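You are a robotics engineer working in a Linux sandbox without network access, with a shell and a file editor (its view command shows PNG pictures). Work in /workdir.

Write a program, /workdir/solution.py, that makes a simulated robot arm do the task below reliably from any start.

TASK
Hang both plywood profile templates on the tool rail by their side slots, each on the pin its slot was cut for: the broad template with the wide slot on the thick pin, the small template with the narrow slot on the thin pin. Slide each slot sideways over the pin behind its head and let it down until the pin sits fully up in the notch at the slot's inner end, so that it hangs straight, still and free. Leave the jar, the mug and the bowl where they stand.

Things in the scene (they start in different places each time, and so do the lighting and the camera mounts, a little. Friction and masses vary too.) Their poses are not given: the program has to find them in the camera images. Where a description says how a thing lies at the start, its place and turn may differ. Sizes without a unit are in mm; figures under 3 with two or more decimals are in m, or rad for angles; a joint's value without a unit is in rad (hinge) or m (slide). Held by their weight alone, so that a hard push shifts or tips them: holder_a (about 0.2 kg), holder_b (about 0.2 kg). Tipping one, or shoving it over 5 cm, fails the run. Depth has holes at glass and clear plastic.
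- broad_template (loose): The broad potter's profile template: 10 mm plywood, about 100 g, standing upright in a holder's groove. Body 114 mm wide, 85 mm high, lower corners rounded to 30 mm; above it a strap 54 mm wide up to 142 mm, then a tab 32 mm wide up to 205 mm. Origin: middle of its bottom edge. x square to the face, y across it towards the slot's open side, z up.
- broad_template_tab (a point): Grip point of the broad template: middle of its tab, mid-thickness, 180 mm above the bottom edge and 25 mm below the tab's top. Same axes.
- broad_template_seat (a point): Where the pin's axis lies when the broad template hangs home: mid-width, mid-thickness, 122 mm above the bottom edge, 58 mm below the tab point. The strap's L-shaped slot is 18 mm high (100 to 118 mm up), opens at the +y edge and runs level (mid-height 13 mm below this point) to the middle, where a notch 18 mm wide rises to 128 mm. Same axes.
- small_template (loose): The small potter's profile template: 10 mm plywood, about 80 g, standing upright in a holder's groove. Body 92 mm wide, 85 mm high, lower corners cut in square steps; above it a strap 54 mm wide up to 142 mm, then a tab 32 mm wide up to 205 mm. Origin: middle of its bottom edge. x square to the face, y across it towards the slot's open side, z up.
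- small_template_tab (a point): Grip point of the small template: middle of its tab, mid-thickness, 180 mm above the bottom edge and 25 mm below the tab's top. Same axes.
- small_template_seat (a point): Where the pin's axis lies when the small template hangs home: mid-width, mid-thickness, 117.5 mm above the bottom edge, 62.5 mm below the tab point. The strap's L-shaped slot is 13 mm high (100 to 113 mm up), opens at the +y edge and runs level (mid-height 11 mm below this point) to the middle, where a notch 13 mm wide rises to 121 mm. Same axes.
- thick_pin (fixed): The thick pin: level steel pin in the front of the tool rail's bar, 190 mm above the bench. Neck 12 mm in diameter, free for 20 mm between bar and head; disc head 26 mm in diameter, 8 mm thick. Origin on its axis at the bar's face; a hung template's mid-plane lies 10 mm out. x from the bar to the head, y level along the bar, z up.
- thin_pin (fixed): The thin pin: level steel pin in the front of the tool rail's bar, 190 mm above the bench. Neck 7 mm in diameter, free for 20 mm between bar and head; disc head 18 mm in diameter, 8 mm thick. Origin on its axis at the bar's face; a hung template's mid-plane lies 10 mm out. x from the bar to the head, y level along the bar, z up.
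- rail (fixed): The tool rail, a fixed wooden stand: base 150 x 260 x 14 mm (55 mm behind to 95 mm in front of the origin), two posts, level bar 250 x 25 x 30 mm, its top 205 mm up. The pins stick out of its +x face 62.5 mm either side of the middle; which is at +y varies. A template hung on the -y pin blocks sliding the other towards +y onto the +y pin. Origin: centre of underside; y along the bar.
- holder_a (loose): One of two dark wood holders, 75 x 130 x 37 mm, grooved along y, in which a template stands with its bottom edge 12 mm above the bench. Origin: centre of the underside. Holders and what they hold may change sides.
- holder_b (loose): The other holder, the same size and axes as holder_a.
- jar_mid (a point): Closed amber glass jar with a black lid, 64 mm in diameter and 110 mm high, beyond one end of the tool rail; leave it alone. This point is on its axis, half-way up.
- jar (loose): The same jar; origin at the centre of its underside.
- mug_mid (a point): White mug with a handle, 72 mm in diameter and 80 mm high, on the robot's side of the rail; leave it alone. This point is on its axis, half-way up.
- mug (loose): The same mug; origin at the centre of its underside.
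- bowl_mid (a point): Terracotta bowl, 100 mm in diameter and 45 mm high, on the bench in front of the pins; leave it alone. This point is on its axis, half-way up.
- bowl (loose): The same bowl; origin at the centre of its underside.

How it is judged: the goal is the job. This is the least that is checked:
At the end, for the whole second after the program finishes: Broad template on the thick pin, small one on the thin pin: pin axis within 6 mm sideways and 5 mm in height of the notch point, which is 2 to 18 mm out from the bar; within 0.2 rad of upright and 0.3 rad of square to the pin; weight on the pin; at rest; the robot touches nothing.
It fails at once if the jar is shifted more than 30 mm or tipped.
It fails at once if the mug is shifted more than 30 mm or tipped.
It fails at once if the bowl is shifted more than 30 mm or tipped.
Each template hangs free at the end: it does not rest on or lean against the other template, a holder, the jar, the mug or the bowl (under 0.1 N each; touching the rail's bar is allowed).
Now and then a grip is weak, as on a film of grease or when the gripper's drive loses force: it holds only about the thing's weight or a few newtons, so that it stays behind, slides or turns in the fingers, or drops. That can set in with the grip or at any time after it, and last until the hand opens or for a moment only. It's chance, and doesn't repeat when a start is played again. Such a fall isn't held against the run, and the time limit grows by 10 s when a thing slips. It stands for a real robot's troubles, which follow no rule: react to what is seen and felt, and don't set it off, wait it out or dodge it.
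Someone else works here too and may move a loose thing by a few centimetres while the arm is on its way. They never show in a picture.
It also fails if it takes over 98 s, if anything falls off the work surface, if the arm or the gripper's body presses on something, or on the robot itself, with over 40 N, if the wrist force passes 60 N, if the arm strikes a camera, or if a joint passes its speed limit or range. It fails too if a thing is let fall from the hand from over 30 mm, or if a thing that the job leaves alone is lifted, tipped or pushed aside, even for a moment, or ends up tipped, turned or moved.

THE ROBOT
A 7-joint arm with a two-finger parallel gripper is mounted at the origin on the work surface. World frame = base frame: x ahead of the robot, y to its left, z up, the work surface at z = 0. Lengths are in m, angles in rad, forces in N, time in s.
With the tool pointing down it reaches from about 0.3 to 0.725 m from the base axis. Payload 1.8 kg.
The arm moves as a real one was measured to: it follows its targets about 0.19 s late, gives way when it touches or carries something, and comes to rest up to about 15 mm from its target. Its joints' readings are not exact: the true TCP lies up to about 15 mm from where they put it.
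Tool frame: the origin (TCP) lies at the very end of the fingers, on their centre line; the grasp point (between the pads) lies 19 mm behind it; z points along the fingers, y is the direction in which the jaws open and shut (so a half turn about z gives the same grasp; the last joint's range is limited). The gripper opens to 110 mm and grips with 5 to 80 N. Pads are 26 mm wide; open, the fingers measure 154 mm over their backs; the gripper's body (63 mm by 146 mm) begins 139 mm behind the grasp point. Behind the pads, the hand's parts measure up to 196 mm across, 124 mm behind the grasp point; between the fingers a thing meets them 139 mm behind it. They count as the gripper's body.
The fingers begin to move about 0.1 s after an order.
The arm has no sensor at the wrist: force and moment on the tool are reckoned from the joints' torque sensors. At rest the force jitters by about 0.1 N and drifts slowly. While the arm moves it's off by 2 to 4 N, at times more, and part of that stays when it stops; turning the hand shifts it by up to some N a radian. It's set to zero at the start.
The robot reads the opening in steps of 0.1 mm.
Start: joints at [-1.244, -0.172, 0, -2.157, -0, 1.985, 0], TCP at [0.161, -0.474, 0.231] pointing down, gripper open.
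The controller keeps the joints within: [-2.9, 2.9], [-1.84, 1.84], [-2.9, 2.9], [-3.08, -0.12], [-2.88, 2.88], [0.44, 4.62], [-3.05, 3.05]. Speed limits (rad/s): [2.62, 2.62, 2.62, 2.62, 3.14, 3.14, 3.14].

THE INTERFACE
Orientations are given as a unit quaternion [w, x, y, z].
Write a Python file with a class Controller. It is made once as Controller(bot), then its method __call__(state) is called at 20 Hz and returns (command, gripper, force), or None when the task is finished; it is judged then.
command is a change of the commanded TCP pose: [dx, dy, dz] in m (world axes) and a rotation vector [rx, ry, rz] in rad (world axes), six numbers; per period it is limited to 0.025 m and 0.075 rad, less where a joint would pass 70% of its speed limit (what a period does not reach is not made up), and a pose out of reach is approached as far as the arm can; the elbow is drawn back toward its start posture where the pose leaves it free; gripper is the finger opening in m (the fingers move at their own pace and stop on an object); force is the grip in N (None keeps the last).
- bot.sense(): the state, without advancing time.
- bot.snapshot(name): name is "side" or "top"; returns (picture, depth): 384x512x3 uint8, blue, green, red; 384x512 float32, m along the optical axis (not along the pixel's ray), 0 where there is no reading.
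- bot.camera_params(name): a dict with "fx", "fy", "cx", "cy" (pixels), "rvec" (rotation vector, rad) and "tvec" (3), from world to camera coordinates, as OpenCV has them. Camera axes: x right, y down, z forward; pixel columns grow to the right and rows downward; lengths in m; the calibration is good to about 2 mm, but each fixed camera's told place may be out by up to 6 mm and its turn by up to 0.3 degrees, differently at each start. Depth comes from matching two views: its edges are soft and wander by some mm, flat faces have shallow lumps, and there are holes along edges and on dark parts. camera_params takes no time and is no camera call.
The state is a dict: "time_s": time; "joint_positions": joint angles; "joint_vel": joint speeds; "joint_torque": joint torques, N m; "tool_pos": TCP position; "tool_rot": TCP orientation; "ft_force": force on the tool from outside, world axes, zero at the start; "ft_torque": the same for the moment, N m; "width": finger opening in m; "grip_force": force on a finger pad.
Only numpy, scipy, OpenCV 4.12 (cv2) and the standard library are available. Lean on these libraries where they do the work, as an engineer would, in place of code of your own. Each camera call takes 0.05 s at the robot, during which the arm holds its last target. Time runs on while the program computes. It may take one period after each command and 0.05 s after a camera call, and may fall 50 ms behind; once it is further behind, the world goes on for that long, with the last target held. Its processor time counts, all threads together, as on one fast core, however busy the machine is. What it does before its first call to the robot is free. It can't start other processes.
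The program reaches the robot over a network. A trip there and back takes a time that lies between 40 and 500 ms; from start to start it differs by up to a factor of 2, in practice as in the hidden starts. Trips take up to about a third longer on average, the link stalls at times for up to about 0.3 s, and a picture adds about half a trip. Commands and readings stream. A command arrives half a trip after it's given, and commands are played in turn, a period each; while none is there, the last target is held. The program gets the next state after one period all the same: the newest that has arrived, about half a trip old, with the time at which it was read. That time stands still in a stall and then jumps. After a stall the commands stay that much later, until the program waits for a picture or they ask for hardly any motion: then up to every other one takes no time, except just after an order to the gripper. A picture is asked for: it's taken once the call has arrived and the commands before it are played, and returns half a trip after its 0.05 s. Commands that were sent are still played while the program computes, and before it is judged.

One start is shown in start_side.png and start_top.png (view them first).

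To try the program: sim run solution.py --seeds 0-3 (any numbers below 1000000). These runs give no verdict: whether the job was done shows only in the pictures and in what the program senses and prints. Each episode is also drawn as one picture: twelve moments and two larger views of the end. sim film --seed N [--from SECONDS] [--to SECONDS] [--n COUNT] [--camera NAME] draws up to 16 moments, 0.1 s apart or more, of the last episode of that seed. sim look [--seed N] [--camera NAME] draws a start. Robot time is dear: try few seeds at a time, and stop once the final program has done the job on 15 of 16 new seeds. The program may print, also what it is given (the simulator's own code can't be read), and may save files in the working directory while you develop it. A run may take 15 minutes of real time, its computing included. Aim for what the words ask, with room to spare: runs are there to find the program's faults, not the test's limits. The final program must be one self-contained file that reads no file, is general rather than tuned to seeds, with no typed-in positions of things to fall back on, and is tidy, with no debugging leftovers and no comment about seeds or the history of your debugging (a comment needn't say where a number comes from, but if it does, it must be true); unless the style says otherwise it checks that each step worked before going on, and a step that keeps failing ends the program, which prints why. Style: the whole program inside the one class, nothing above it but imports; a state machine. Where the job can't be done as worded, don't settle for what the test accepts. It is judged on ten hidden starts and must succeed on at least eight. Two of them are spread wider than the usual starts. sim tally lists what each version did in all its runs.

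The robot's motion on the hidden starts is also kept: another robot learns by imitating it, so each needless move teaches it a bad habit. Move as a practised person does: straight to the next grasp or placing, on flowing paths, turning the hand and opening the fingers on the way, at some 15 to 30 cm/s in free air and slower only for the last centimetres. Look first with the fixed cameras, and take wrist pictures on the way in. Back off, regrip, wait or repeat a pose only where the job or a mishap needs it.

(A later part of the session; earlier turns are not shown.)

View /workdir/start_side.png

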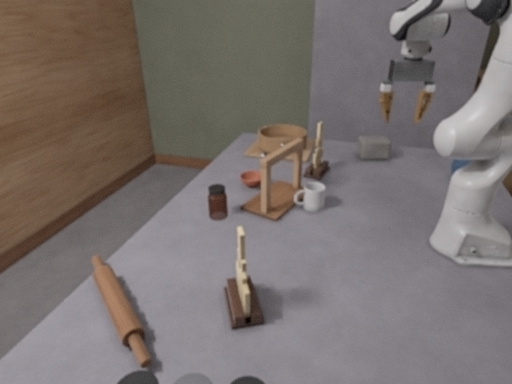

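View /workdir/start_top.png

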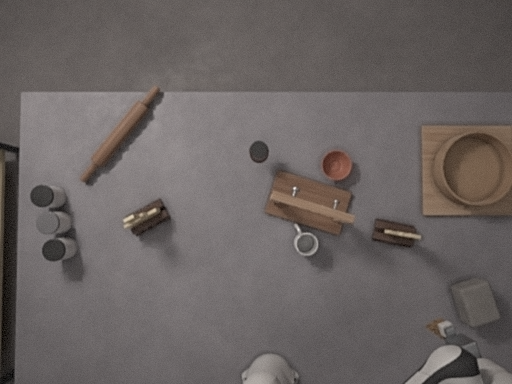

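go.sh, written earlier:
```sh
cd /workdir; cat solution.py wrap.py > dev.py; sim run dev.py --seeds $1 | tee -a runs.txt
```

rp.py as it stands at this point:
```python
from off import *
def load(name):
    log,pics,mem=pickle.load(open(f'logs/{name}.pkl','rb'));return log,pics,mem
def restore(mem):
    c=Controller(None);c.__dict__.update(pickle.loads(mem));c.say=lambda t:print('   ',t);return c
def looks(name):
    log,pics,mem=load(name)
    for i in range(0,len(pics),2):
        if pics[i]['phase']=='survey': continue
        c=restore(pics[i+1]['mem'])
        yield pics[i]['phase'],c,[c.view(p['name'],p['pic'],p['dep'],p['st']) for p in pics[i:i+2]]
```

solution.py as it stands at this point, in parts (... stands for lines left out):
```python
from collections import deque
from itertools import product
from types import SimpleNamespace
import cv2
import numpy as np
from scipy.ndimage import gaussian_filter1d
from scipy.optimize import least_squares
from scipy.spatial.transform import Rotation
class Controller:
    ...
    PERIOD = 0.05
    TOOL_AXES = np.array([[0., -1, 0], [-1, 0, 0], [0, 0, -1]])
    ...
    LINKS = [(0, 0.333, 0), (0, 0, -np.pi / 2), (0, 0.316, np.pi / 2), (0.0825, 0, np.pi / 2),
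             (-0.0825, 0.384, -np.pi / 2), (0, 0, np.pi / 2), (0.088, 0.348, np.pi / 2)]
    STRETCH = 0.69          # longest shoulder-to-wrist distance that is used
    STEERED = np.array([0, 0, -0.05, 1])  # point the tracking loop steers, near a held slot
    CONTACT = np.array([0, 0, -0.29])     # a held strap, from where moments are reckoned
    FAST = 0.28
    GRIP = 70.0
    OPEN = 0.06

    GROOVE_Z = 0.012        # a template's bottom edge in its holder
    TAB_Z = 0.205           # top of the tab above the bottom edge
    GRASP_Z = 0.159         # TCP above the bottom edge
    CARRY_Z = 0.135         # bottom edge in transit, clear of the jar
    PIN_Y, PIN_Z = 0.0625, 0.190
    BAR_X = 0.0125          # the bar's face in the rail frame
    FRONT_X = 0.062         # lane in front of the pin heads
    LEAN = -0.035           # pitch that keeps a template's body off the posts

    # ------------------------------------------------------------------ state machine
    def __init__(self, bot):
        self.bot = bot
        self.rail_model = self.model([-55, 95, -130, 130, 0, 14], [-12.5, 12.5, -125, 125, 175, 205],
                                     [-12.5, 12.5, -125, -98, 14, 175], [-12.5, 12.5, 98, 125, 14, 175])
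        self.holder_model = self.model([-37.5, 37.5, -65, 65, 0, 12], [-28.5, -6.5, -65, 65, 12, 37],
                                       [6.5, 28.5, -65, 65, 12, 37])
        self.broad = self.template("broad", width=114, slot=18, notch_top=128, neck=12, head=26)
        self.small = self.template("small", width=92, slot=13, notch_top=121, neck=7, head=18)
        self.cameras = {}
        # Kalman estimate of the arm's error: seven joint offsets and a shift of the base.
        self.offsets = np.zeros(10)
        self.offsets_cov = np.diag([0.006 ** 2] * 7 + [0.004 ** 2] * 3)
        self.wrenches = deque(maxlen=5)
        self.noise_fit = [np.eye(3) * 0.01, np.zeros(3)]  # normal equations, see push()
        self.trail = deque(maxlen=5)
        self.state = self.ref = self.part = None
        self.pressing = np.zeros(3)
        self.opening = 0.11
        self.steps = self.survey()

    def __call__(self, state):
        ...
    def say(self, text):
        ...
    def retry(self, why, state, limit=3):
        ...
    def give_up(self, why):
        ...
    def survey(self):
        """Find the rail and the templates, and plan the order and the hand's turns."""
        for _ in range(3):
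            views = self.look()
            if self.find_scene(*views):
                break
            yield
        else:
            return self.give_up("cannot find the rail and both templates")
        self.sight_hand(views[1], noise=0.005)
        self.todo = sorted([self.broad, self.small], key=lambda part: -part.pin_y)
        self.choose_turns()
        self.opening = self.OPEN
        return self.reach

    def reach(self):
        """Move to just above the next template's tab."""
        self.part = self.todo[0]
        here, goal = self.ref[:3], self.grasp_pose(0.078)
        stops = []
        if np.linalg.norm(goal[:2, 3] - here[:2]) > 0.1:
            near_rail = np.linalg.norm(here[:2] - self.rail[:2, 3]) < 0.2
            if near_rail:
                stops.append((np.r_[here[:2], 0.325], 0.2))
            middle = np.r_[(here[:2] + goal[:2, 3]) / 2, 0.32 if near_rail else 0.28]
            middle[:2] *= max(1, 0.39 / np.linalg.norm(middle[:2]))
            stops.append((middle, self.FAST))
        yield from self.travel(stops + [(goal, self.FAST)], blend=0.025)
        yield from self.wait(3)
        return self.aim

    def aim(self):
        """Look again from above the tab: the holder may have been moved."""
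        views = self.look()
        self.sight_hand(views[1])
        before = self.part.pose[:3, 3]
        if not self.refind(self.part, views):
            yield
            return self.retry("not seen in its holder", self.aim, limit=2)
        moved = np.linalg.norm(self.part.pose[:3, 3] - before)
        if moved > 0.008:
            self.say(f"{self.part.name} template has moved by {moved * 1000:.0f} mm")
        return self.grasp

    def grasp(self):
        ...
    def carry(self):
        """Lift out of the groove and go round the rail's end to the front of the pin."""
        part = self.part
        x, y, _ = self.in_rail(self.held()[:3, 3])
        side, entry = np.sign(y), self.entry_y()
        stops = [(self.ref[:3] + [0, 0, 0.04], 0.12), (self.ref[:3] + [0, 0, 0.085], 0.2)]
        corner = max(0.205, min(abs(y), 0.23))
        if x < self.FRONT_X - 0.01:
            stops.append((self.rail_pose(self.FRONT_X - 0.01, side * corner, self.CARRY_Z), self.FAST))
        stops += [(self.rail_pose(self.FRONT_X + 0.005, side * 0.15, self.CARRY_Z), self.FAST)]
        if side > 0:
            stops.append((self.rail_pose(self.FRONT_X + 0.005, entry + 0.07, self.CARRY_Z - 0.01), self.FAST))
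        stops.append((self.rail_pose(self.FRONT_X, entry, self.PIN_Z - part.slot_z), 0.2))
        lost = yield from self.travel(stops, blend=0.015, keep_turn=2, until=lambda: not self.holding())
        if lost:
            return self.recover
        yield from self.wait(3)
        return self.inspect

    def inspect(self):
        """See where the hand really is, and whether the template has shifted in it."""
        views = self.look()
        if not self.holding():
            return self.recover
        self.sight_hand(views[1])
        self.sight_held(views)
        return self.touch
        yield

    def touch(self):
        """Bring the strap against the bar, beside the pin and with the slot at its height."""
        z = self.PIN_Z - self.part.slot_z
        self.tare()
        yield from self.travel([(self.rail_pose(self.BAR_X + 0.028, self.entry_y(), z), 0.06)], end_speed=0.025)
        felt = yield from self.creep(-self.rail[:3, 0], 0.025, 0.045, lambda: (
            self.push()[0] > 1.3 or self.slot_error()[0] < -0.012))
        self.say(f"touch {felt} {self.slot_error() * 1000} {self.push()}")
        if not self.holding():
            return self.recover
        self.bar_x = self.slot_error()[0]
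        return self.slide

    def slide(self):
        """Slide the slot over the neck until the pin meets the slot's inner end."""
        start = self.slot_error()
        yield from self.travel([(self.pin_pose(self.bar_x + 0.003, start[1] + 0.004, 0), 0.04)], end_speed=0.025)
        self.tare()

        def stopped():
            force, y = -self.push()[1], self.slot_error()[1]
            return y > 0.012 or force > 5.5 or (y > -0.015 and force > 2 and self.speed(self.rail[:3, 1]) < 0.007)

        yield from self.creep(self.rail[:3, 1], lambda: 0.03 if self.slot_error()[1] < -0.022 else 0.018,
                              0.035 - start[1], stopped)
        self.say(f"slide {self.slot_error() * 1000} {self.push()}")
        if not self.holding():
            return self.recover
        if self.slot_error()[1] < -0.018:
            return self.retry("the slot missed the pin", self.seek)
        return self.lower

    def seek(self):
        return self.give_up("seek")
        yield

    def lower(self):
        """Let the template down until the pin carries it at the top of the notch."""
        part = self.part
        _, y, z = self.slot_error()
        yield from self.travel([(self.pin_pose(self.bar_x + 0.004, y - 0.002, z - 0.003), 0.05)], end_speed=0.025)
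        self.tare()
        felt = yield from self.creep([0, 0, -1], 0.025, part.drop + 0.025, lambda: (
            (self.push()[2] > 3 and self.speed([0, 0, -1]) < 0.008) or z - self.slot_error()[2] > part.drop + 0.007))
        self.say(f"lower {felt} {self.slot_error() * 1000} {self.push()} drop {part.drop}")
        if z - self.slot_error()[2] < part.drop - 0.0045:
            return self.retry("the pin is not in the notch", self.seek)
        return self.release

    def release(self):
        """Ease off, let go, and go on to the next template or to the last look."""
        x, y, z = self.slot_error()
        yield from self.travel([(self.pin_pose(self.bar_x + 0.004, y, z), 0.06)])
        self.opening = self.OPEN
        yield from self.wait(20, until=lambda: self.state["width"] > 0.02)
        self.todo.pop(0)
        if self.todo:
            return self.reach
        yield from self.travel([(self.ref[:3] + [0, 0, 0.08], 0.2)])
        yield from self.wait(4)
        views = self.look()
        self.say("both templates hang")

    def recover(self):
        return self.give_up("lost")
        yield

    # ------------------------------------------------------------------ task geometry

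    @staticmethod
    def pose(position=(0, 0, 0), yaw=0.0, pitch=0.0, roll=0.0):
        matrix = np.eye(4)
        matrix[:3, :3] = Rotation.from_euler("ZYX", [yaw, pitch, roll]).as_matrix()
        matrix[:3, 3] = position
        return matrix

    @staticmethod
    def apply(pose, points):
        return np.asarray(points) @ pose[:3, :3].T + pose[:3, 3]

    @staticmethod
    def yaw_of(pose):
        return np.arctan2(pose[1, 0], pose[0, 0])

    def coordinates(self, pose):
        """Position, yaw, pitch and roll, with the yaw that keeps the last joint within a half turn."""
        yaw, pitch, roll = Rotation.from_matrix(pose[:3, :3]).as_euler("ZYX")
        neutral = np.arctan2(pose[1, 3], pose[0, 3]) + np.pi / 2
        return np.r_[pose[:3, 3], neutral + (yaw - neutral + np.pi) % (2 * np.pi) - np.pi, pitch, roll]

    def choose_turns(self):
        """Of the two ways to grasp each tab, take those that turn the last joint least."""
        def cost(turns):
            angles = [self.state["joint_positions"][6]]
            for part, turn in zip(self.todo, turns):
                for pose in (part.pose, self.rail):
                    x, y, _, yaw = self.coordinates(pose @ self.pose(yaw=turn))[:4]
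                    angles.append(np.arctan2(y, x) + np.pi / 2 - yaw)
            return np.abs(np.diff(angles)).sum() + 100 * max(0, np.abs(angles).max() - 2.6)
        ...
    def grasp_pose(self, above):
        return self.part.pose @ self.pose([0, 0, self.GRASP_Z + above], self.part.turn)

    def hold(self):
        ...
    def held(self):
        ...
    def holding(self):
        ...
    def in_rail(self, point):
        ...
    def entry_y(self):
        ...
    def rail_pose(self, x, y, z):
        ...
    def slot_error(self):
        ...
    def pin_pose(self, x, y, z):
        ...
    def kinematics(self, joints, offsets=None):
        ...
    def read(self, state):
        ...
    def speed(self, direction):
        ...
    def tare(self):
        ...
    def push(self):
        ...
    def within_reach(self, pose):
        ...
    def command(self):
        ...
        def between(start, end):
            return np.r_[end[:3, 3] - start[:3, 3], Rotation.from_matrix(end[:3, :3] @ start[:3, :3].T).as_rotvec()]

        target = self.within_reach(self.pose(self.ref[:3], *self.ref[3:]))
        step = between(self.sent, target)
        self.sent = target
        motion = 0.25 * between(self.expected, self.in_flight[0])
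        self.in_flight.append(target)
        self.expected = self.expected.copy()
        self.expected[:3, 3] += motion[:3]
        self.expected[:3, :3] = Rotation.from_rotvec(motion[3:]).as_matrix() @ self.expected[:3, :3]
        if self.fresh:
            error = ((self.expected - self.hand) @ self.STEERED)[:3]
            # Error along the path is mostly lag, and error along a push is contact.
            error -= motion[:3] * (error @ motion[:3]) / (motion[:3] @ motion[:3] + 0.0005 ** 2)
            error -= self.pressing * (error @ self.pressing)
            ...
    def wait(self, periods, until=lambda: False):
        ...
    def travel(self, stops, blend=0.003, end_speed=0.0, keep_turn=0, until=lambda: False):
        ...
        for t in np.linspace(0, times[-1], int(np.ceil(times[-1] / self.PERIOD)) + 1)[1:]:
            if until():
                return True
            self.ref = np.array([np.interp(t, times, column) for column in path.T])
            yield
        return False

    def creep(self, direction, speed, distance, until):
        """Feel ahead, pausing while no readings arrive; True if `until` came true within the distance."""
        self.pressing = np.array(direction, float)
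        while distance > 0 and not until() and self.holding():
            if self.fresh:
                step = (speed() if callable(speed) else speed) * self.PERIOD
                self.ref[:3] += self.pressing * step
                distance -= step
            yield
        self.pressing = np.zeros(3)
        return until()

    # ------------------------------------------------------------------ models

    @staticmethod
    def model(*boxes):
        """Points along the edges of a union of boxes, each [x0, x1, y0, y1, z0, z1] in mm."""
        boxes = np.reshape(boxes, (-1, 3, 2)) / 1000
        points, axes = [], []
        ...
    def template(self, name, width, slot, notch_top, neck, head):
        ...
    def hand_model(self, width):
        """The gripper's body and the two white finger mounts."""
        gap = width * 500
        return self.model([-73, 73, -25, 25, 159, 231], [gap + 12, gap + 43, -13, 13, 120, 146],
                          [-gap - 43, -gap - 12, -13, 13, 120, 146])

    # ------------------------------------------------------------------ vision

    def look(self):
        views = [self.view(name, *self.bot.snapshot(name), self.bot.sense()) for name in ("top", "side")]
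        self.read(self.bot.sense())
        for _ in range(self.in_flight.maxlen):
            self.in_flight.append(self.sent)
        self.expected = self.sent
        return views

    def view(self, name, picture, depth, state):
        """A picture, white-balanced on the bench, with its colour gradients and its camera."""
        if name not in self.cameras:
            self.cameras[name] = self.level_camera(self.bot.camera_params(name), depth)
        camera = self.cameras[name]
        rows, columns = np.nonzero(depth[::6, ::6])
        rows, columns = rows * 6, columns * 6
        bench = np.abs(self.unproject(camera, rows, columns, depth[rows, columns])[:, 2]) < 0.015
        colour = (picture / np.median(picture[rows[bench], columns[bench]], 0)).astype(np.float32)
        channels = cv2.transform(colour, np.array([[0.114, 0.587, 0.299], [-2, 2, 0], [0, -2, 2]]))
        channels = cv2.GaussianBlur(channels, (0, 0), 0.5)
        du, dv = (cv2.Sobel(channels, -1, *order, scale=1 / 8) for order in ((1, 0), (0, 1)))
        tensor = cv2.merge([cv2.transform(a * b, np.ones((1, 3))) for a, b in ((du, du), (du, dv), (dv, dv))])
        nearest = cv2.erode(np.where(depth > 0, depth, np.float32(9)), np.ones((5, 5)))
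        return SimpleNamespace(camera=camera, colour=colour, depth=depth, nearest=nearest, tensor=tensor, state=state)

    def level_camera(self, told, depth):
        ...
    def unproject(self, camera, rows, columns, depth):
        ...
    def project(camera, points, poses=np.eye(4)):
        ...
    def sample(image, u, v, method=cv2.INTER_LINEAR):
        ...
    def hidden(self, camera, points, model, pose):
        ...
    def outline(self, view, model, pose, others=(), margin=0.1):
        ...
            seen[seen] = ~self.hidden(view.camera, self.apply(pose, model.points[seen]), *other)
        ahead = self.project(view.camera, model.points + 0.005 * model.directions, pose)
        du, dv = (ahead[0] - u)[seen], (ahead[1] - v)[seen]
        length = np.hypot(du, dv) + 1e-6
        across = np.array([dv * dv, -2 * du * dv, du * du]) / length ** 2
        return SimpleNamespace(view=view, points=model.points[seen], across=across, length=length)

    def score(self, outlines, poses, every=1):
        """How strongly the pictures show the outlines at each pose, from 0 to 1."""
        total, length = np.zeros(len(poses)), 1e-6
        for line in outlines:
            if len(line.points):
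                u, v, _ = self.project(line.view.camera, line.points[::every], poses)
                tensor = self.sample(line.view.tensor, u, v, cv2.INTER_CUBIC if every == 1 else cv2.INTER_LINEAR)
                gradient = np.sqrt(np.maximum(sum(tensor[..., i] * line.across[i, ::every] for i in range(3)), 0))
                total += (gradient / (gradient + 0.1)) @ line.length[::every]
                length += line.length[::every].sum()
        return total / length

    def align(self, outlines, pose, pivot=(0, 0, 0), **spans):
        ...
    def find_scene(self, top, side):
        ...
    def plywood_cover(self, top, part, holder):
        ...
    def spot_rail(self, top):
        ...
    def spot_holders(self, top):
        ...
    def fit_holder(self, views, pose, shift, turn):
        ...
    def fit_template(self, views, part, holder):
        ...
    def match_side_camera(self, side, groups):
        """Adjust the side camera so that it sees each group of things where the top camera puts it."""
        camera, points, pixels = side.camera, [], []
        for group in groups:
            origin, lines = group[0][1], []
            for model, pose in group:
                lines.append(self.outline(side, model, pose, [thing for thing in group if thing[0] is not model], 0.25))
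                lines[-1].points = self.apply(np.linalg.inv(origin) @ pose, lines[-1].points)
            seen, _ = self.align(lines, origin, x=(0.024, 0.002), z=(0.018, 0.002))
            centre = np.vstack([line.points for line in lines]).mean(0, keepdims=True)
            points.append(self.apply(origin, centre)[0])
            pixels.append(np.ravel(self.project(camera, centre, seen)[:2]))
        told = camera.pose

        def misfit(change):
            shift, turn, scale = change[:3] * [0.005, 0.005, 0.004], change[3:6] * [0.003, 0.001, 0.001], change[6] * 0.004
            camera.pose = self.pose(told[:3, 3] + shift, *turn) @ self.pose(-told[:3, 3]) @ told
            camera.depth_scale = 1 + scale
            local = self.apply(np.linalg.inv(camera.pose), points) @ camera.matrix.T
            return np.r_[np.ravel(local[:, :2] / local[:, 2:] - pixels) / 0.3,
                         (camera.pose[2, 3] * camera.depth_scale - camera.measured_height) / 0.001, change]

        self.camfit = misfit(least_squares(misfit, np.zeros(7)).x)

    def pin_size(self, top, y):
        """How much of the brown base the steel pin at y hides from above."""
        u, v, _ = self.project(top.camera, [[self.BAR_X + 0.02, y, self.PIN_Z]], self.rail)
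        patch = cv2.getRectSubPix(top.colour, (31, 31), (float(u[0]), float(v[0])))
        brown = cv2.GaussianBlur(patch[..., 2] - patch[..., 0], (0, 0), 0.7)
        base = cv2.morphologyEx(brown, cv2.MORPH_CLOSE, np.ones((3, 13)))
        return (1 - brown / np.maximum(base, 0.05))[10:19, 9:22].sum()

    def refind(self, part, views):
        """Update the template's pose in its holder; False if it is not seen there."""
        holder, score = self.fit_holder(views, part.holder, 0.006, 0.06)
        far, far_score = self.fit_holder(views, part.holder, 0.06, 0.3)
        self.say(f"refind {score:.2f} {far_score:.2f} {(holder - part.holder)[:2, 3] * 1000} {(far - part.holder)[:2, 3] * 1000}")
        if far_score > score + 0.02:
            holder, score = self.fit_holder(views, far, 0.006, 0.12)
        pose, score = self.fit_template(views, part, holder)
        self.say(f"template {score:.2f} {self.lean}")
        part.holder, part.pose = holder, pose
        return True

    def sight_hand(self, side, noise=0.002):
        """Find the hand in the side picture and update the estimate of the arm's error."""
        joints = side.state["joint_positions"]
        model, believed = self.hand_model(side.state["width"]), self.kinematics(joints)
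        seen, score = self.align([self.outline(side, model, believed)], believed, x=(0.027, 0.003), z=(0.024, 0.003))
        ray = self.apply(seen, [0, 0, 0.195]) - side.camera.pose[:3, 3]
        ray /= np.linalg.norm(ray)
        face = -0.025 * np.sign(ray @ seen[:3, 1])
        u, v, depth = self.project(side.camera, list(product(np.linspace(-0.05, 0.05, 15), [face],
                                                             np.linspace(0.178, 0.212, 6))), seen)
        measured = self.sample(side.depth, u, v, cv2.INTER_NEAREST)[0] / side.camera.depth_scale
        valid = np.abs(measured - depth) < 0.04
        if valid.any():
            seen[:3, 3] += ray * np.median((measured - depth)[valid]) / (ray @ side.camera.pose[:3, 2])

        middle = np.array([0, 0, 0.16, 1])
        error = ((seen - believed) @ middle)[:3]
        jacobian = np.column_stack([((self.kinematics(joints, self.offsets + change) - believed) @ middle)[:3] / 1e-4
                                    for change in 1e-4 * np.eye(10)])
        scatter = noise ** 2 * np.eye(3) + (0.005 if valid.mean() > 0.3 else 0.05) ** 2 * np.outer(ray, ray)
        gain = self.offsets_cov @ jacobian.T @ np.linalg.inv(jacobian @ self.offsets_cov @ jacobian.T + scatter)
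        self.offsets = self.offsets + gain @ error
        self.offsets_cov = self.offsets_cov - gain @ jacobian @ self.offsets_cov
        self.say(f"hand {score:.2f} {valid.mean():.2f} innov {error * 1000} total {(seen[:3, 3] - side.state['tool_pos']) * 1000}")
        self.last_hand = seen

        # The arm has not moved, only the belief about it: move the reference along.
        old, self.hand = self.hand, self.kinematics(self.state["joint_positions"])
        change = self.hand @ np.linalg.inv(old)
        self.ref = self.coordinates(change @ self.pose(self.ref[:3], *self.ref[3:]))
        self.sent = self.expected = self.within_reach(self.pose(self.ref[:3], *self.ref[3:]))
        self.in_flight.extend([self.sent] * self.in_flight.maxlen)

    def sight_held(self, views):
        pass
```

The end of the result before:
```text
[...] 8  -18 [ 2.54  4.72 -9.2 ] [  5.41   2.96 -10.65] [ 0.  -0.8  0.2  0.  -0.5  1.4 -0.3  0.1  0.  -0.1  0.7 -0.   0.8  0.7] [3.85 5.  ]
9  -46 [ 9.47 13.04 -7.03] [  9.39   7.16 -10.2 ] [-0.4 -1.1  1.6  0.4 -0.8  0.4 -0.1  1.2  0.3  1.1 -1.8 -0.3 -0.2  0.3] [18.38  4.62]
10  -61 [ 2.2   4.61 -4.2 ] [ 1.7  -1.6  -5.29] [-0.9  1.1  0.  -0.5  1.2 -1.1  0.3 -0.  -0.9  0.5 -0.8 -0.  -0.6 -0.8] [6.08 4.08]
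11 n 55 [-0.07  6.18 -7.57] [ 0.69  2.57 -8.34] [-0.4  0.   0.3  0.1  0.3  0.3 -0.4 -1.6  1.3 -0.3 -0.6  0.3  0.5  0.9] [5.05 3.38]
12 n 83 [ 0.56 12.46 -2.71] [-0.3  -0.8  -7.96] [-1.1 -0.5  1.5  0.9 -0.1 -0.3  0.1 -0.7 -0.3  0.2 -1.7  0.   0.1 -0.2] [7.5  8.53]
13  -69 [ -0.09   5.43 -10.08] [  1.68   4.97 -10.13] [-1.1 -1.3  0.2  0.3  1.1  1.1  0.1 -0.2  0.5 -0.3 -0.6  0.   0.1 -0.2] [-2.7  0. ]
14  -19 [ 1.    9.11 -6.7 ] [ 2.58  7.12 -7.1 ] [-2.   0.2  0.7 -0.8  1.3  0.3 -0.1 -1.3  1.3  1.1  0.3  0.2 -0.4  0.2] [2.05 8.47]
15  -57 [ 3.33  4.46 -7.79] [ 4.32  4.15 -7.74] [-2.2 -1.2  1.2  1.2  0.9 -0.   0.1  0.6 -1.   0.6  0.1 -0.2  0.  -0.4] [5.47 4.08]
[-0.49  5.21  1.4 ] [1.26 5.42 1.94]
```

```bash
cd /workdir; python3 - <<'E'
s=open('solution.py').read()
a=s.index("    def inspect(self)");b=s.index("    # ------------------------------------------------------------------ task geometry")
s=s[:a]+'''    def inspect(self):
        """See where the hand really is, and whether the template has shifted in it."""
        side, = yield from self.look("side")
        if not self.holding():
            return self.recover
        if self.sight_held(side, self.sight_hand(side)):
            yield from self.travel([(self.rail_pose(self.FRONT_X, self.entry_y(), self.PIN_Z - self.part.slot_z), 0.1)])
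        return self.touch

    def touch(self):
        """Bring the strap against the bar, beside the pin and with the slot at its height."""
        start = self.rail_pose(self.BAR_X + 0.03, self.entry_y(), self.PIN_Z - self.part.slot_z)
        self.tare()
        felt = yield from self.feel(start, -self.rail[:3, 0], lambda: 0.025,
                                    lambda: self.push()[0] > 1.2, lambda: self.slot_error()[0] < -0.012)
        self.say(f"touch {felt} {self.slot_error() * 1000} {self.push()}")
        if not self.holding():
            return self.recover
        self.bar_x = self.slot_error()[0] if felt else 0.0
        self.tare_level = None
        return self.slide

    def slide(self):
        """Slide the slot over the neck until the pin meets the slot's inner end."""
        along = self.rail[:3, 1]

        def stopped():
            force = -self.push()[1]
            return force > 5 or (force > 2 and self.slot_error()[1] > -0.015 and self.speed(along) < 0.008)

        self.felt_end = yield from self.feel(self.pin_pose(self.bar_x + 0.003, self.slot_error()[1] + 0.003, 0), along,
                                             lambda: 0.032 if self.slot_error()[1] < -0.02 else 0.02,
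                                             stopped, lambda: self.slot_error()[1] > 0.02)
        self.say(f"slide {self.felt_end} {self.slot_error() * 1000} {self.push()}")
        if not self.holding():
            return self.recover
        if self.slot_error()[1] < -0.018:
            return self.retry("the slot missed the pin", self.seek)
        return self.lower

    def seek(self):
        """Lean the strap's edge on the pin and move it down, then up, until the slot takes the pin."""
        _, edge, _ = self.slot_error()
        for sign, limit in ((-1, 0.006), (1, 0.04)):
            start = self.pin_pose(self.bar_x, edge + 0.011, self.slot_error()[2])
            entered = yield from self.feel(
                start, [0, 0, sign], lambda: 0.012, lambda: self.slot_error()[1] > edge + 0.003,
                lambda: sign * self.slot_error()[2] > limit or -sign * self.push()[2] > 9, leaning=self.rail[:3, 1])
            self.say(f"seek {entered} {self.slot_error() * 1000} {self.push()}")
            if entered:
                self.slip = self.pose([0, 0, -self.slot_error()[2] - sign * 0.001]) @ self.slip
                return self.slide
        return self.back_out if self.holding() else self.recover

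    def back_out(self):
        """Take the template back to the front of the rail for another look."""
        z = self.PIN_Z - self.part.slot_z
        yield from self.travel([(self.pin_pose(self.bar_x + 0.003, self.slot_error()[1] - 0.002, 0), 0.04),
                                (self.rail_pose(self.BAR_X + 0.008 + self.bar_x, self.entry_y() - 0.005, z), 0.05),
                                (self.rail_pose(self.FRONT_X, self.entry_y(), z), 0.1)])
        yield from self.wait(6)
        return self.inspect

    def lower(self):
        """Let the template down until the pin carries it at the top of the notch."""
        part = self.part
        _, y, z = self.slot_error()
        self.tare()
        felt = yield from self.feel(self.pin_pose(self.bar_x + 0.005, y - 0.001, z - 0.006), [0, 0, -1], lambda: 0.028,
                                    lambda: self.push()[2] > 3.5 and self.speed([0, 0, -1]) < 0.012,
                                    lambda: z - self.slot_error()[2] > part.drop + 0.009)
        self.say(f"lower {felt} {self.slot_error() * 1000} {self.push()} drop {part.drop}")
        if not self.holding():
            return self.recover
        if z - self.slot_error()[2] < part.drop - 0.0045:
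            yield from self.travel([(self.pin_pose(self.bar_x + 0.003, y, z), 0.05)])
            self.tare()
            return self.retry("the pin is not in the notch", self.slide)
        return self.release

    def release(self):
        """Ease off and let go."""
        yield from self.ease(self.pin_pose(*self.slot_error()))
        self.opening = self.OPEN
        yield from self.wait(20, until=lambda: self.state["width"] > 0.016)
        self.todo.pop(0)
        return self.reach if self.todo else self.finish

    def finish(self):
        yield from self.travel([(self.ref[:3] + [0, 0, 0.09], 0.2)])
        yield from self.wait(4)
        side, = yield from self.look("side")
        self.say("both templates hang")

    def recover(self):
        """The hand is empty too soon: go back if the template has stayed in its holder."""
        self.opening = self.OPEN
        yield from self.wait(6)
        views = yield from self.look("top", "side")
        if self.refind(self.part, views):
            return self.retry("left behind in its holder", self.reach)
        return self.give_up(f"the {self.part.name} template has fallen")

'''+s[b:]
a=s.index("    def creep(");b=s.index("    # ------------------------------------------------------------------ models")
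s=s[:a]+'''    def ease(self, pose):
        """Move the reference briskly to a pose close to the arm, to take the load off a contact."""
        change = self.coordinates(pose) - self.ref
        periods = int(np.linalg.norm(change[:3]) / 0.005) + 2
        for _ in range(periods):
            self.ref = self.ref + change / periods
            yield

    def feel(self, start, direction, speed, felt, too_far, leaning=(0, 0, 0)):
        """Move along a line from `start`, pausing while no readings arrive; True if stopped by `felt`."""
        self.pressing = np.array([direction, leaning], float)
        easing, periods = self.ease(start), 0
        while not (felt() or too_far()) and self.holding() and periods < 120:
            next(easing, None)
            if self.fresh:
                self.ref[:3] += self.pressing[0] * speed() * self.PERIOD
                periods += 1
            yield
        self.pressing = np.zeros((1, 3))
        return felt()

'''+s[b:]
s=s.replace("self.pressing = np.zeros(3)","self.pressing = np.zeros((1, 3))").replace("error -= self.pressing * (error @ self.pressing)","error -= self.pressing @ error @ self.pressing")
s=s.replace("        self.tare_level = None\n","")
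a=s.index("    def look(self)");b=s.index("    def view(self")
s=s[:a]+'''    def look(self, *names):
        """Views from these cameras, once the arm has had time to slow down."""
        yield from self.wait(3 if self.part else 0)
        views = [self.view(name, *self.bot.snapshot(name), self.bot.sense()) for name in names]
        self.read(self.bot.sense())
        return views

'''+s[b:]
s=s.replace("            views = self.look()\n            if self.find_scene",'            views = yield from self.look("top", "side")\n            if self.find_scene').replace('''                break
            yield
''','''                break
''')
s=s.replace('''        yield from self.wait(3)
        return self.aim''','''        return self.aim''').replace('''        yield from self.wait(3)
        return self.inspect''','''        return self.inspect''').replace('''        views = self.look()
        self.sight_hand(views[1])
        before''','''        views = yield from self.look("top", "side")
        self.sight_hand(views[1])
        before''').replace('''            yield
            return self.retry("not seen''','''            return self.retry("not seen''')
s=s.replace("CARRY_Z = 0.135         # bottom edge in transit, clear of the jar","CARRY_Z = 0.155         # bottom edge in transit, clear of the jar even after a slip")
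s=s.replace('''        stops += [(self.rail_pose(self.FRONT_X + 0.005, side * 0.15, self.CARRY_Z), self.FAST)]
        if side > 0:
            stops.append((self.rail_pose(self.FRONT_X + 0.005, entry + 0.07, self.CARRY_Z - 0.01), self.FAST))
''','''        stops.append((self.rail_pose(self.FRONT_X + 0.005, side * 0.16, self.CARRY_Z), self.FAST))
        if side > 0:
            stops.append((self.rail_pose(self.FRONT_X + 0.005, 0.07, self.CARRY_Z - 0.01), self.FAST))
''')
s=s.replace("return self.part.pose @ self.pose([0, 0, self.GRASP_Z + above], self.part.turn)","return self.pose(self.part.pose[:3, 3] + [0, 0, self.GRASP_Z + above], self.yaw_of(self.part.pose) + self.part.turn)")
a=s.index("    def refind(");b=s.index("    def sight_hand")
s=s[:a]+'''    def refind(self, part, views):
        """Look for the template in its holder, moving both if they have moved; False if it is not there."""
        inside = np.linalg.inv(part.holder) @ part.pose

        def fit(holder, shift, turn):
            lines = self.group_outline(views, [(self.holder_model, holder), (part.model, holder @ inside)])
            return self.align(lines, holder, x=(shift, 0.003), y=(shift, 0.004), yaw=(turn, 0.07))

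        holder, score = fit(part.holder, 0.003, 0.07)
        far, far_score = fit(part.holder, 0.06, 0.28)
        self.say(f"refind {score:.2f} {far_score:.2f} {(holder - part.holder)[:2, 3] * 1000} {(far - part.holder)[:2, 3] * 1000}")
        if far_score > score + 0.02:
            holder, _ = fit(far, 0.008, 0.14)
        if np.linalg.norm(holder[:3, 3] - part.holder[:3, 3]) > 0.006 or abs(self.yaw_of(holder) - self.yaw_of(part.holder)) > 0.08:
            part.holder, part.pose = holder, holder @ inside
        pose, score = self.fit_template(views, part, part.holder)
        self.say(f"template {score:.2f} {(pose - part.pose)[:2, 3] * 1000}")
        return score > 0.33

'''+s[b:]
s=s.replace('''            origin, lines = group[0][1], []
            for model, pose in group:
                lines.append(self.outline(side, model, pose, [thing for thing in group if thing[0] is not model], 0.25))
                lines[-1].points = self.apply(np.linalg.inv(origin) @ pose, lines[-1].points)
''','''            origin, lines = group[0][1], self.group_outline([side], group)
''').replace('''    def score(self''','''    def group_outline(self, views, group):
        """Outlines of (model, pose) pairs that move as one, in the frame of the first."""
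        lines = []
        for view, (model, pose) in product(views, group):
            lines.append(self.outline(view, model, pose, [thing for thing in group if thing[0] is not model], 0.25))
            lines[-1].points = self.apply(np.linalg.inv(group[0][1]) @ pose, lines[-1].points)
        return lines

    def score(self''')
a=s.index("\n    def sight_held")
s=s[:a]+'''        return seen

    def sight_held(self, side, hand):
        """Look whether the template has slid or turned in the fingers; if so allow for it and return True."""
        hold = self.hold()
        pose = hand @ hold
        others = [(self.rail_model, self.rail), (self.finger_model, hand)]
        lines = [self.outline(side, self.part.model, pose, others, 0.2)]
        pinch = np.linalg.inv(hold)[:3, 3] + [0, 0, 0.019]
        pose, still = self.align(lines, pose, pinch, x=(0.003, 0.0015), pitch=(0.02, 0.02))
        moved, score = self.align(lines, pose, pinch, z=(0.04, 0.002), roll=(0.5, 0.04))
        change = np.linalg.inv(pose) @ moved
        self.say(f"held {still:.3f} {score:.3f} dz {(self.apply(change, pinch) - pinch)[2] * 1000:.1f} roll {change[2, 1]:.2f}")
        return False
'''
s=s.replace('''        self.broad = self.template''','''        self.finger_model = self.model([5, 14, -12, 12, 0, 60], [-14, -5, -12, 12, 0, 60])
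        self.broad = self.template''')
open('solution.py','w').write(s)
for f in('off.py','off4.py','off2.py'):
    t=open(f).read().replace("c.look()","[c.view(n,*d[n][0],d['st']) for n in('top','side')]");open(f,'w').write(t)
t=open('rp.py').read();t=t[:t.index('def looks')]+'''def looks(name):
    log,pics,mem=load(name)
    for i,p in enumerate(pics):
        if p['phase']=='survey' or p['name']!='side': continue
        c=restore(p['mem']);g=pics[i-1:i+1] if pics[i-1]['name']=='top' else [p]
        c.state=p['st'];c.hand=c.kinematics(c.state['joint_positions'])
        yield p['phase'],c,[c.view(p['name'],p['pic'],p['dep'],p['st']) for p in g]
''';open('rp.py','w').write(t)
E
sh go.sh 1,3-7 | grep -v drawn
```

```text
seed 1: ran (31.09 s, 0.35 s of it while the program computed)
  peaks (forces smoothed over 0.04 s; joint_speed as a share of its limit): {'wrist_N': 9.48, 'joint_speed': 0.44}
  printed:
    LOG /workdir/logs/996669173.pkl
      0.5 s  id margin 77
      0.5 s  hand 0.33 1.00 innov [ 0.21  2.39 -8.52] total [ 0.21  2.39 -8.22]
      3.4 s  hand 0.56 0.99 innov [-3.37  3.35 -4.73] total [-4.33  5.02 -9.68]
      3.4 s  refind 0.48 0.48 [ 0.64 -0.19] [ 0.64 -0.19]
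      3.4 s  template 0.54 [-0.15 -0.49]
      8.5 s  hand 0.41 1.00 innov [-1.03  1.52 -0.11] total [-5.81  3.55 -9.24]
      8.5 s  held 0.496 0.519 dz -8.6 roll -0.51
      9.3 s  touch True [  3.52 -61.71   1.89] [ 1.72 -0.03 -1.51]
     12.8 s  slide False [ 6.32 20.23 -0.86] [ 0.5  -2.44 -1.18]
     14.0 s  lower True [  5.8   17.04 -17.06] [-1.21 -1.59  3.69] drop 0.013
     17.5 s  hand 0.45 0.99 innov [-5.12 -2.06  1.65] total [-10.81  -1.34  -7.55]
     17.5 s  refind 0.51 0.51 [0.34 0.24] [0.34 0.24]
     17.5 s  template 0.61 [0.11 0.3 ]
     22.7 s  hand 0.40 1.00 innov [-4.42 -0.49  0.17] total [-10.89   3.49  -8.89]
     22.7 s  held 0.412 0.417 dz 17.6 roll 0.07
     25.0 s  touch True [ -1.03 -50.16   0.54] [ 1.81  0.59 -0.98]
     26.8 s  slide True [  7.17 -10.21  -0.89] [ 0.35 -3.44 -0.33]
     27.6 s  lower True [  0.35 -10.18 -11.4 ] [-1.03  2.6   5.28] drop 0.011
     29.7 s  both templates hang
seed 3: ran (30.07 s, 0.3 s of it while the program computed)
  peaks (forces smoothed over 0.04 s; joint_speed as a share of its limit): {'wrist_N': 9.36, 'joint_speed': 0.35}
  printed:
    LOG /workdir/logs/994994443.pkl
      0.5 s  id margin 72
      0.5 s  hand 0.45 1.00 innov [ 1.96  1.22 -8.66] total [ 1.96  1.22 -8.36]
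      5.1 s  hand 0.45 1.00 innov [-5.79 -1.94 -9.06] total [ -6.95  -1.54 -13.74]
      5.1 s  refind 0.46 0.46 [ 0.69 -0.2 ] [ 0.69 -0.2 ]
      5.1 s  template 0.46 [ 1.96 -3.4 ]
      9.7 s  hand 0.58 1.00 innov [ 2.03 -1.04  0.44] total [ -4.78   1.07 -11.43]
      9.7 s  held 0.518 0.524 dz 2.2 roll 0.00
     10.6 s  touch True [  4.13 -53.45   3.08] [ 2.09  0.45 -0.98]
     13.0 s  slide True [ 4.54 -0.93 -2.83] [ 2.65 -4.83 -0.28]
     13.8 s  lower True [  7.04  -1.24 -13.15] [-4.6   2.34  6.47] drop 0.013
     17.5 s  hand 0.50 1.00 innov [-0.38  0.42  4.47] total [-3.5   3.95 -6.72]
     17.5 s  refind 0.45 0.45 [-0.12 -1.45] [-0.12 -1.45]
     17.5 s  template 0.41 [-3.39  5.36]
     22.3 s  hand 0.61 1.00 innov [ 2.51 -1.39  2.66] total [-2.17  2.2  -7.53]
     22.3 s  held 0.473 0.473 dz -6.2 roll 0.07
     23.5 s  touch True [  3.37 -52.72   2.82] [ 1.77  0.47 -0.87]
     25.8 s  slide True [ 5.99 -0.62 -0.71] [-0.05 -4.33  0.45]
     26.6 s  lower True [  4.81  -0.66 -11.27] [-1.75  1.51  4.38] drop 0.011
     28.7 s  both templates hang
seed 4: ran (33.2 s, 0.38 s of it while the program computed)
  peaks (forces smoothed over 0.04 s; joint_speed as a share of its limit): {'wrist_N': 12.34, 'joint_speed': 0.47}
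  printed:
    LOG /workdir/logs/109064428.pkl
      0.6 s  id margin 75
      0.6 s  hand 0.44 0.99 innov [-1.07  2.51 -9.  ] total [-1.07  2.51 -8.7 ]
      3.1 s  hand 0.49 0.99 innov [-2.77  3.56 -5.45] total [ -4.31   5.27 -10.48]
      3.1 s  refind 0.46 0.46 [2.7  3.23] [2.7  3.23]
      3.1 s  template 0.47 [-2.18 -2.62]
      8.8 s  hand 0.46 1.00 innov [1.33 2.21 1.39] total [-3.48  4.42 -8.98]
      8.8 s  held 0.432 0.430 dz -2.8 roll -0.00
      9.9 s  touch True [  7.9  -57.73   1.76] [ 1.96 -0.24  0.2 ]
     12.6 s  slide True [ 9.33  0.32 -3.64] [-0.   -2.12  1.39]
     13.4 s  lower True [ 10.1   -2.39 -10.94] [-1.11  3.03  4.96] drop 0.011
     17.1 s  hand 0.47 1.00 innov [-4.39  1.8  -4.53] total [ -8.3    2.99 -13.62]
     17.1 s  refind 0.52 0.52 [-0.2   0.76] [-0.2   0.76]
     17.1 s  template 0.56 [-0.19  0.71]
     23.0 s  hand 0.47 1.00 innov [ 0.22 -2.91  1.28] total [-4.53  2.67 -9.7 ]
     23.0 s  held 0.435 0.439 dz -4.6 roll -0.00
     24.0 s  touch True [  3.54 -52.65   2.07] [ 1.83  0.3  -0.02]
     27.0 s  slide True [ 4.45 16.32 -0.38] [ 2.32 -3.86  0.7 ]
     27.4 s  lower True [ 4.6  16.86 -0.53] [-1.33 -1.12  3.64] drop 0.013
     27.8 s  broad template: the pin is not in the notch
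     28.5 s  slide True [10.12 15.89 -6.59] [-0.52 -2.38 -2.08]
     29.5 s  lower True [  7.79  14.06 -15.19] [-1.76  0.48  7.77] drop 0.013
     31.8 s  both templates hang
seed 5: ran (29.2 s, 0.36 s of it while the program computed)
  peaks (forces smoothed over 0.04 s; joint_speed as a share of its limit): {'wrist_N': 8.41, 'joint_speed': 0.46}
  printed:
    LOG /workdir/logs/991857777.pkl
      0.5 s  id margin 35
      0.5 s  hand 0.43 0.98 innov [ 2.73  2.51 -7.64] total [ 2.73  2.51 -7.34]
      4.7 s  hand 0.50 1.00 innov [-5.   -1.04 -5.08] total [-6.    0.06 -9.3 ]
      4.7 s  refind 0.52 0.52 [-0.31  0.64] [-0.31  0.64]
      4.7 s  template 0.57 [-0.07  0.98]
      9.7 s  hand 0.57 1.00 innov [ 6.96 -2.19 -3.65] total [  2.24   1.18 -12.36]
      9.7 s  held 0.513 0.515 dz 1.9 roll -0.00
     10.6 s  touch True [  6.52 -55.12   2.46] [1.87 0.93 0.91]
     12.7 s  slide True [ 6.86 -2.91 -2.44] [ 0.62 -5.04  0.28]
     13.4 s  lower True [  7.54  -3.16 -13.39] [-1.4   1.63  4.38] drop 0.013
     17.0 s  hand 0.50 0.99 innov [-2.96 -2.81 -3.37] total [ -2.16   2.07 -13.22]
     17.0 s  refind 0.46 0.46 [ 1.32 -0.57] [ 1.32 -0.57]
     17.0 s  template 0.42 [ 0.46 -1.9 ]
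     21.6 s  hand 0.59 1.00 innov [ 2.77 -2.17  3.22] total [ 0.37  1.6  -8.18]
     21.6 s  held 0.452 0.444 dz -4.9 roll -0.01
     22.0 s  touch True [ 44.02 -49.59  -9.89] [1.33 0.34 1.02]
     24.9 s  slide False [48.58 20.55 -0.35] [ 0.13 -0.07  0.69]
     25.9 s  lower False [ 44.7   21.63 -20.56] [-0.35 -0.21  0.38] drop 0.011
     27.8 s  both templates hang
seed 6: ran (30.52 s, 0.28 s of it while the program computed)
  peaks (forces smoothed over 0.04 s; joint_speed as a share of its limit): {'wrist_N': 9.14, 'joint_speed': 0.42}
  printed:
    LOG /workdir/logs/355011611.pkl
      0.6 s  id margin -59
      0.6 s  hand 0.43 1.00 innov [-5.41  7.62 -5.53] total [-5.41  7.62 -5.23]
      5.1 s  hand 0.42 1.00 innov [-7.78  9.93 -1.64] total [-10.3    9.88  -5.21]
      5.1 s  refind 0.43 0.43 [0.25 0.73] [0.25 0.73]
      5.1 s  template 0.43 [0.07 0.53]
      9.9 s  hand 0.44 1.00 innov [ 2.52  4.7  -3.95] total [-4.72 11.84 -9.99]
      9.9 s  held 0.395 0.402 dz 2.8 roll -0.00
     10.9 s  touch True [  8.61 -53.88   2.39] [ 1.29  0.48 -0.21]
     13.3 s  slide True [ 9.27  1.03 -3.67] [ 1.1  -3.43 -0.55]
     14.1 s  lower True [  9.92   0.72 -13.34] [-1.86  1.82  5.82] drop 0.013
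     18.3 s  hand 0.51 1.00 innov [-4.27  1.34  1.89] total [-7.6  11.25 -5.62]
     18.3 s  refind 0.41 0.41 [-1.49  2.35] [-1.49  2.35]
     18.3 s  template 0.41 [ 0.54 -0.69]
     22.7 s  hand 0.46 0.99 innov [-1.65  1.85  2.26] total [-8.12 11.77 -5.14]
     22.7 s  held 0.384 0.387 dz 2.9 roll -0.01
     23.9 s  touch True [  7.58 -51.41   2.99] [ 1.37 -1.26 -1.13]
     26.2 s  slide True [ 6.71  1.04 -2.04] [ 0.67 -2.01  0.83]
     27.0 s  lower True [ 12.53   0.7  -11.36] [-3.02  1.51  5.91] drop 0.011
     29.1 s  both templates hang
seed 7: ran (30.67 s, 0.33 s of it while the program computed)
  peaks (forces smoothed over 0.04 s; joint_speed as a share of its limit): {'wrist_N': 12.56, 'joint_speed': 0.46}
  printed:
    LOG /workdir/logs/259811050.pkl
      0.5 s  id margin 73
      0.5 s  hand 0.43 1.00 innov [-0.99  1.6  -7.55] total [-0.99  1.6  -7.25]
      4.9 s  hand 0.50 0.99 innov [-13.01   0.39  -1.69] total [-14.33  -0.06  -5.84]
      4.9 s  refind 0.54 0.54 [ 0.08 -0.3 ] [ 0.08 -0.3 ]
      4.9 s  template 0.57 [-0.35  1.38]
     10.1 s  hand 0.42 0.98 innov [ 4.24  1.08 -4.08] total [-6.35  5.47 -9.92]
     10.1 s  held 0.466 0.483 dz 4.2 roll -0.03
     10.9 s  touch True [  7.   -48.54   2.  ] [ 1.23 -0.14  0.27]
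     13.3 s  slide True [ 7.64 -0.33 -4.07] [ 2.15 -6.47  2.19]
     14.2 s  lower True [  8.16  -0.6  -11.18] [-2.77 -0.2   4.25] drop 0.011
     18.3 s  hand 0.54 1.00 innov [-3.42 -2.64 -0.88] total [-8.05  3.93 -8.26]
     18.3 s  refind 0.47 0.47 [ 0.13 -2.19] [ 0.13 -2.19]
     18.3 s  template 0.47 [ 1.81 -4.69]
     22.5 s  hand 0.44 1.00 innov [-0.51 -0.4   1.04] total [-9.27  5.16 -6.9 ]
     22.5 s  held 0.403 0.403 dz -3.2 roll 0.13
     23.9 s  touch True [  4.75 -57.07   1.78] [ 2.14 -0.33 -0.86]
     26.5 s  slide True [ 5.7   2.79 -2.1 ] [ 1.92 -3.02  1.85]
     27.3 s  lower True [  7.86   1.93 -13.23] [-4.34  3.01  5.57] drop 0.013
     29.3 s  both templates hang
6 run
```

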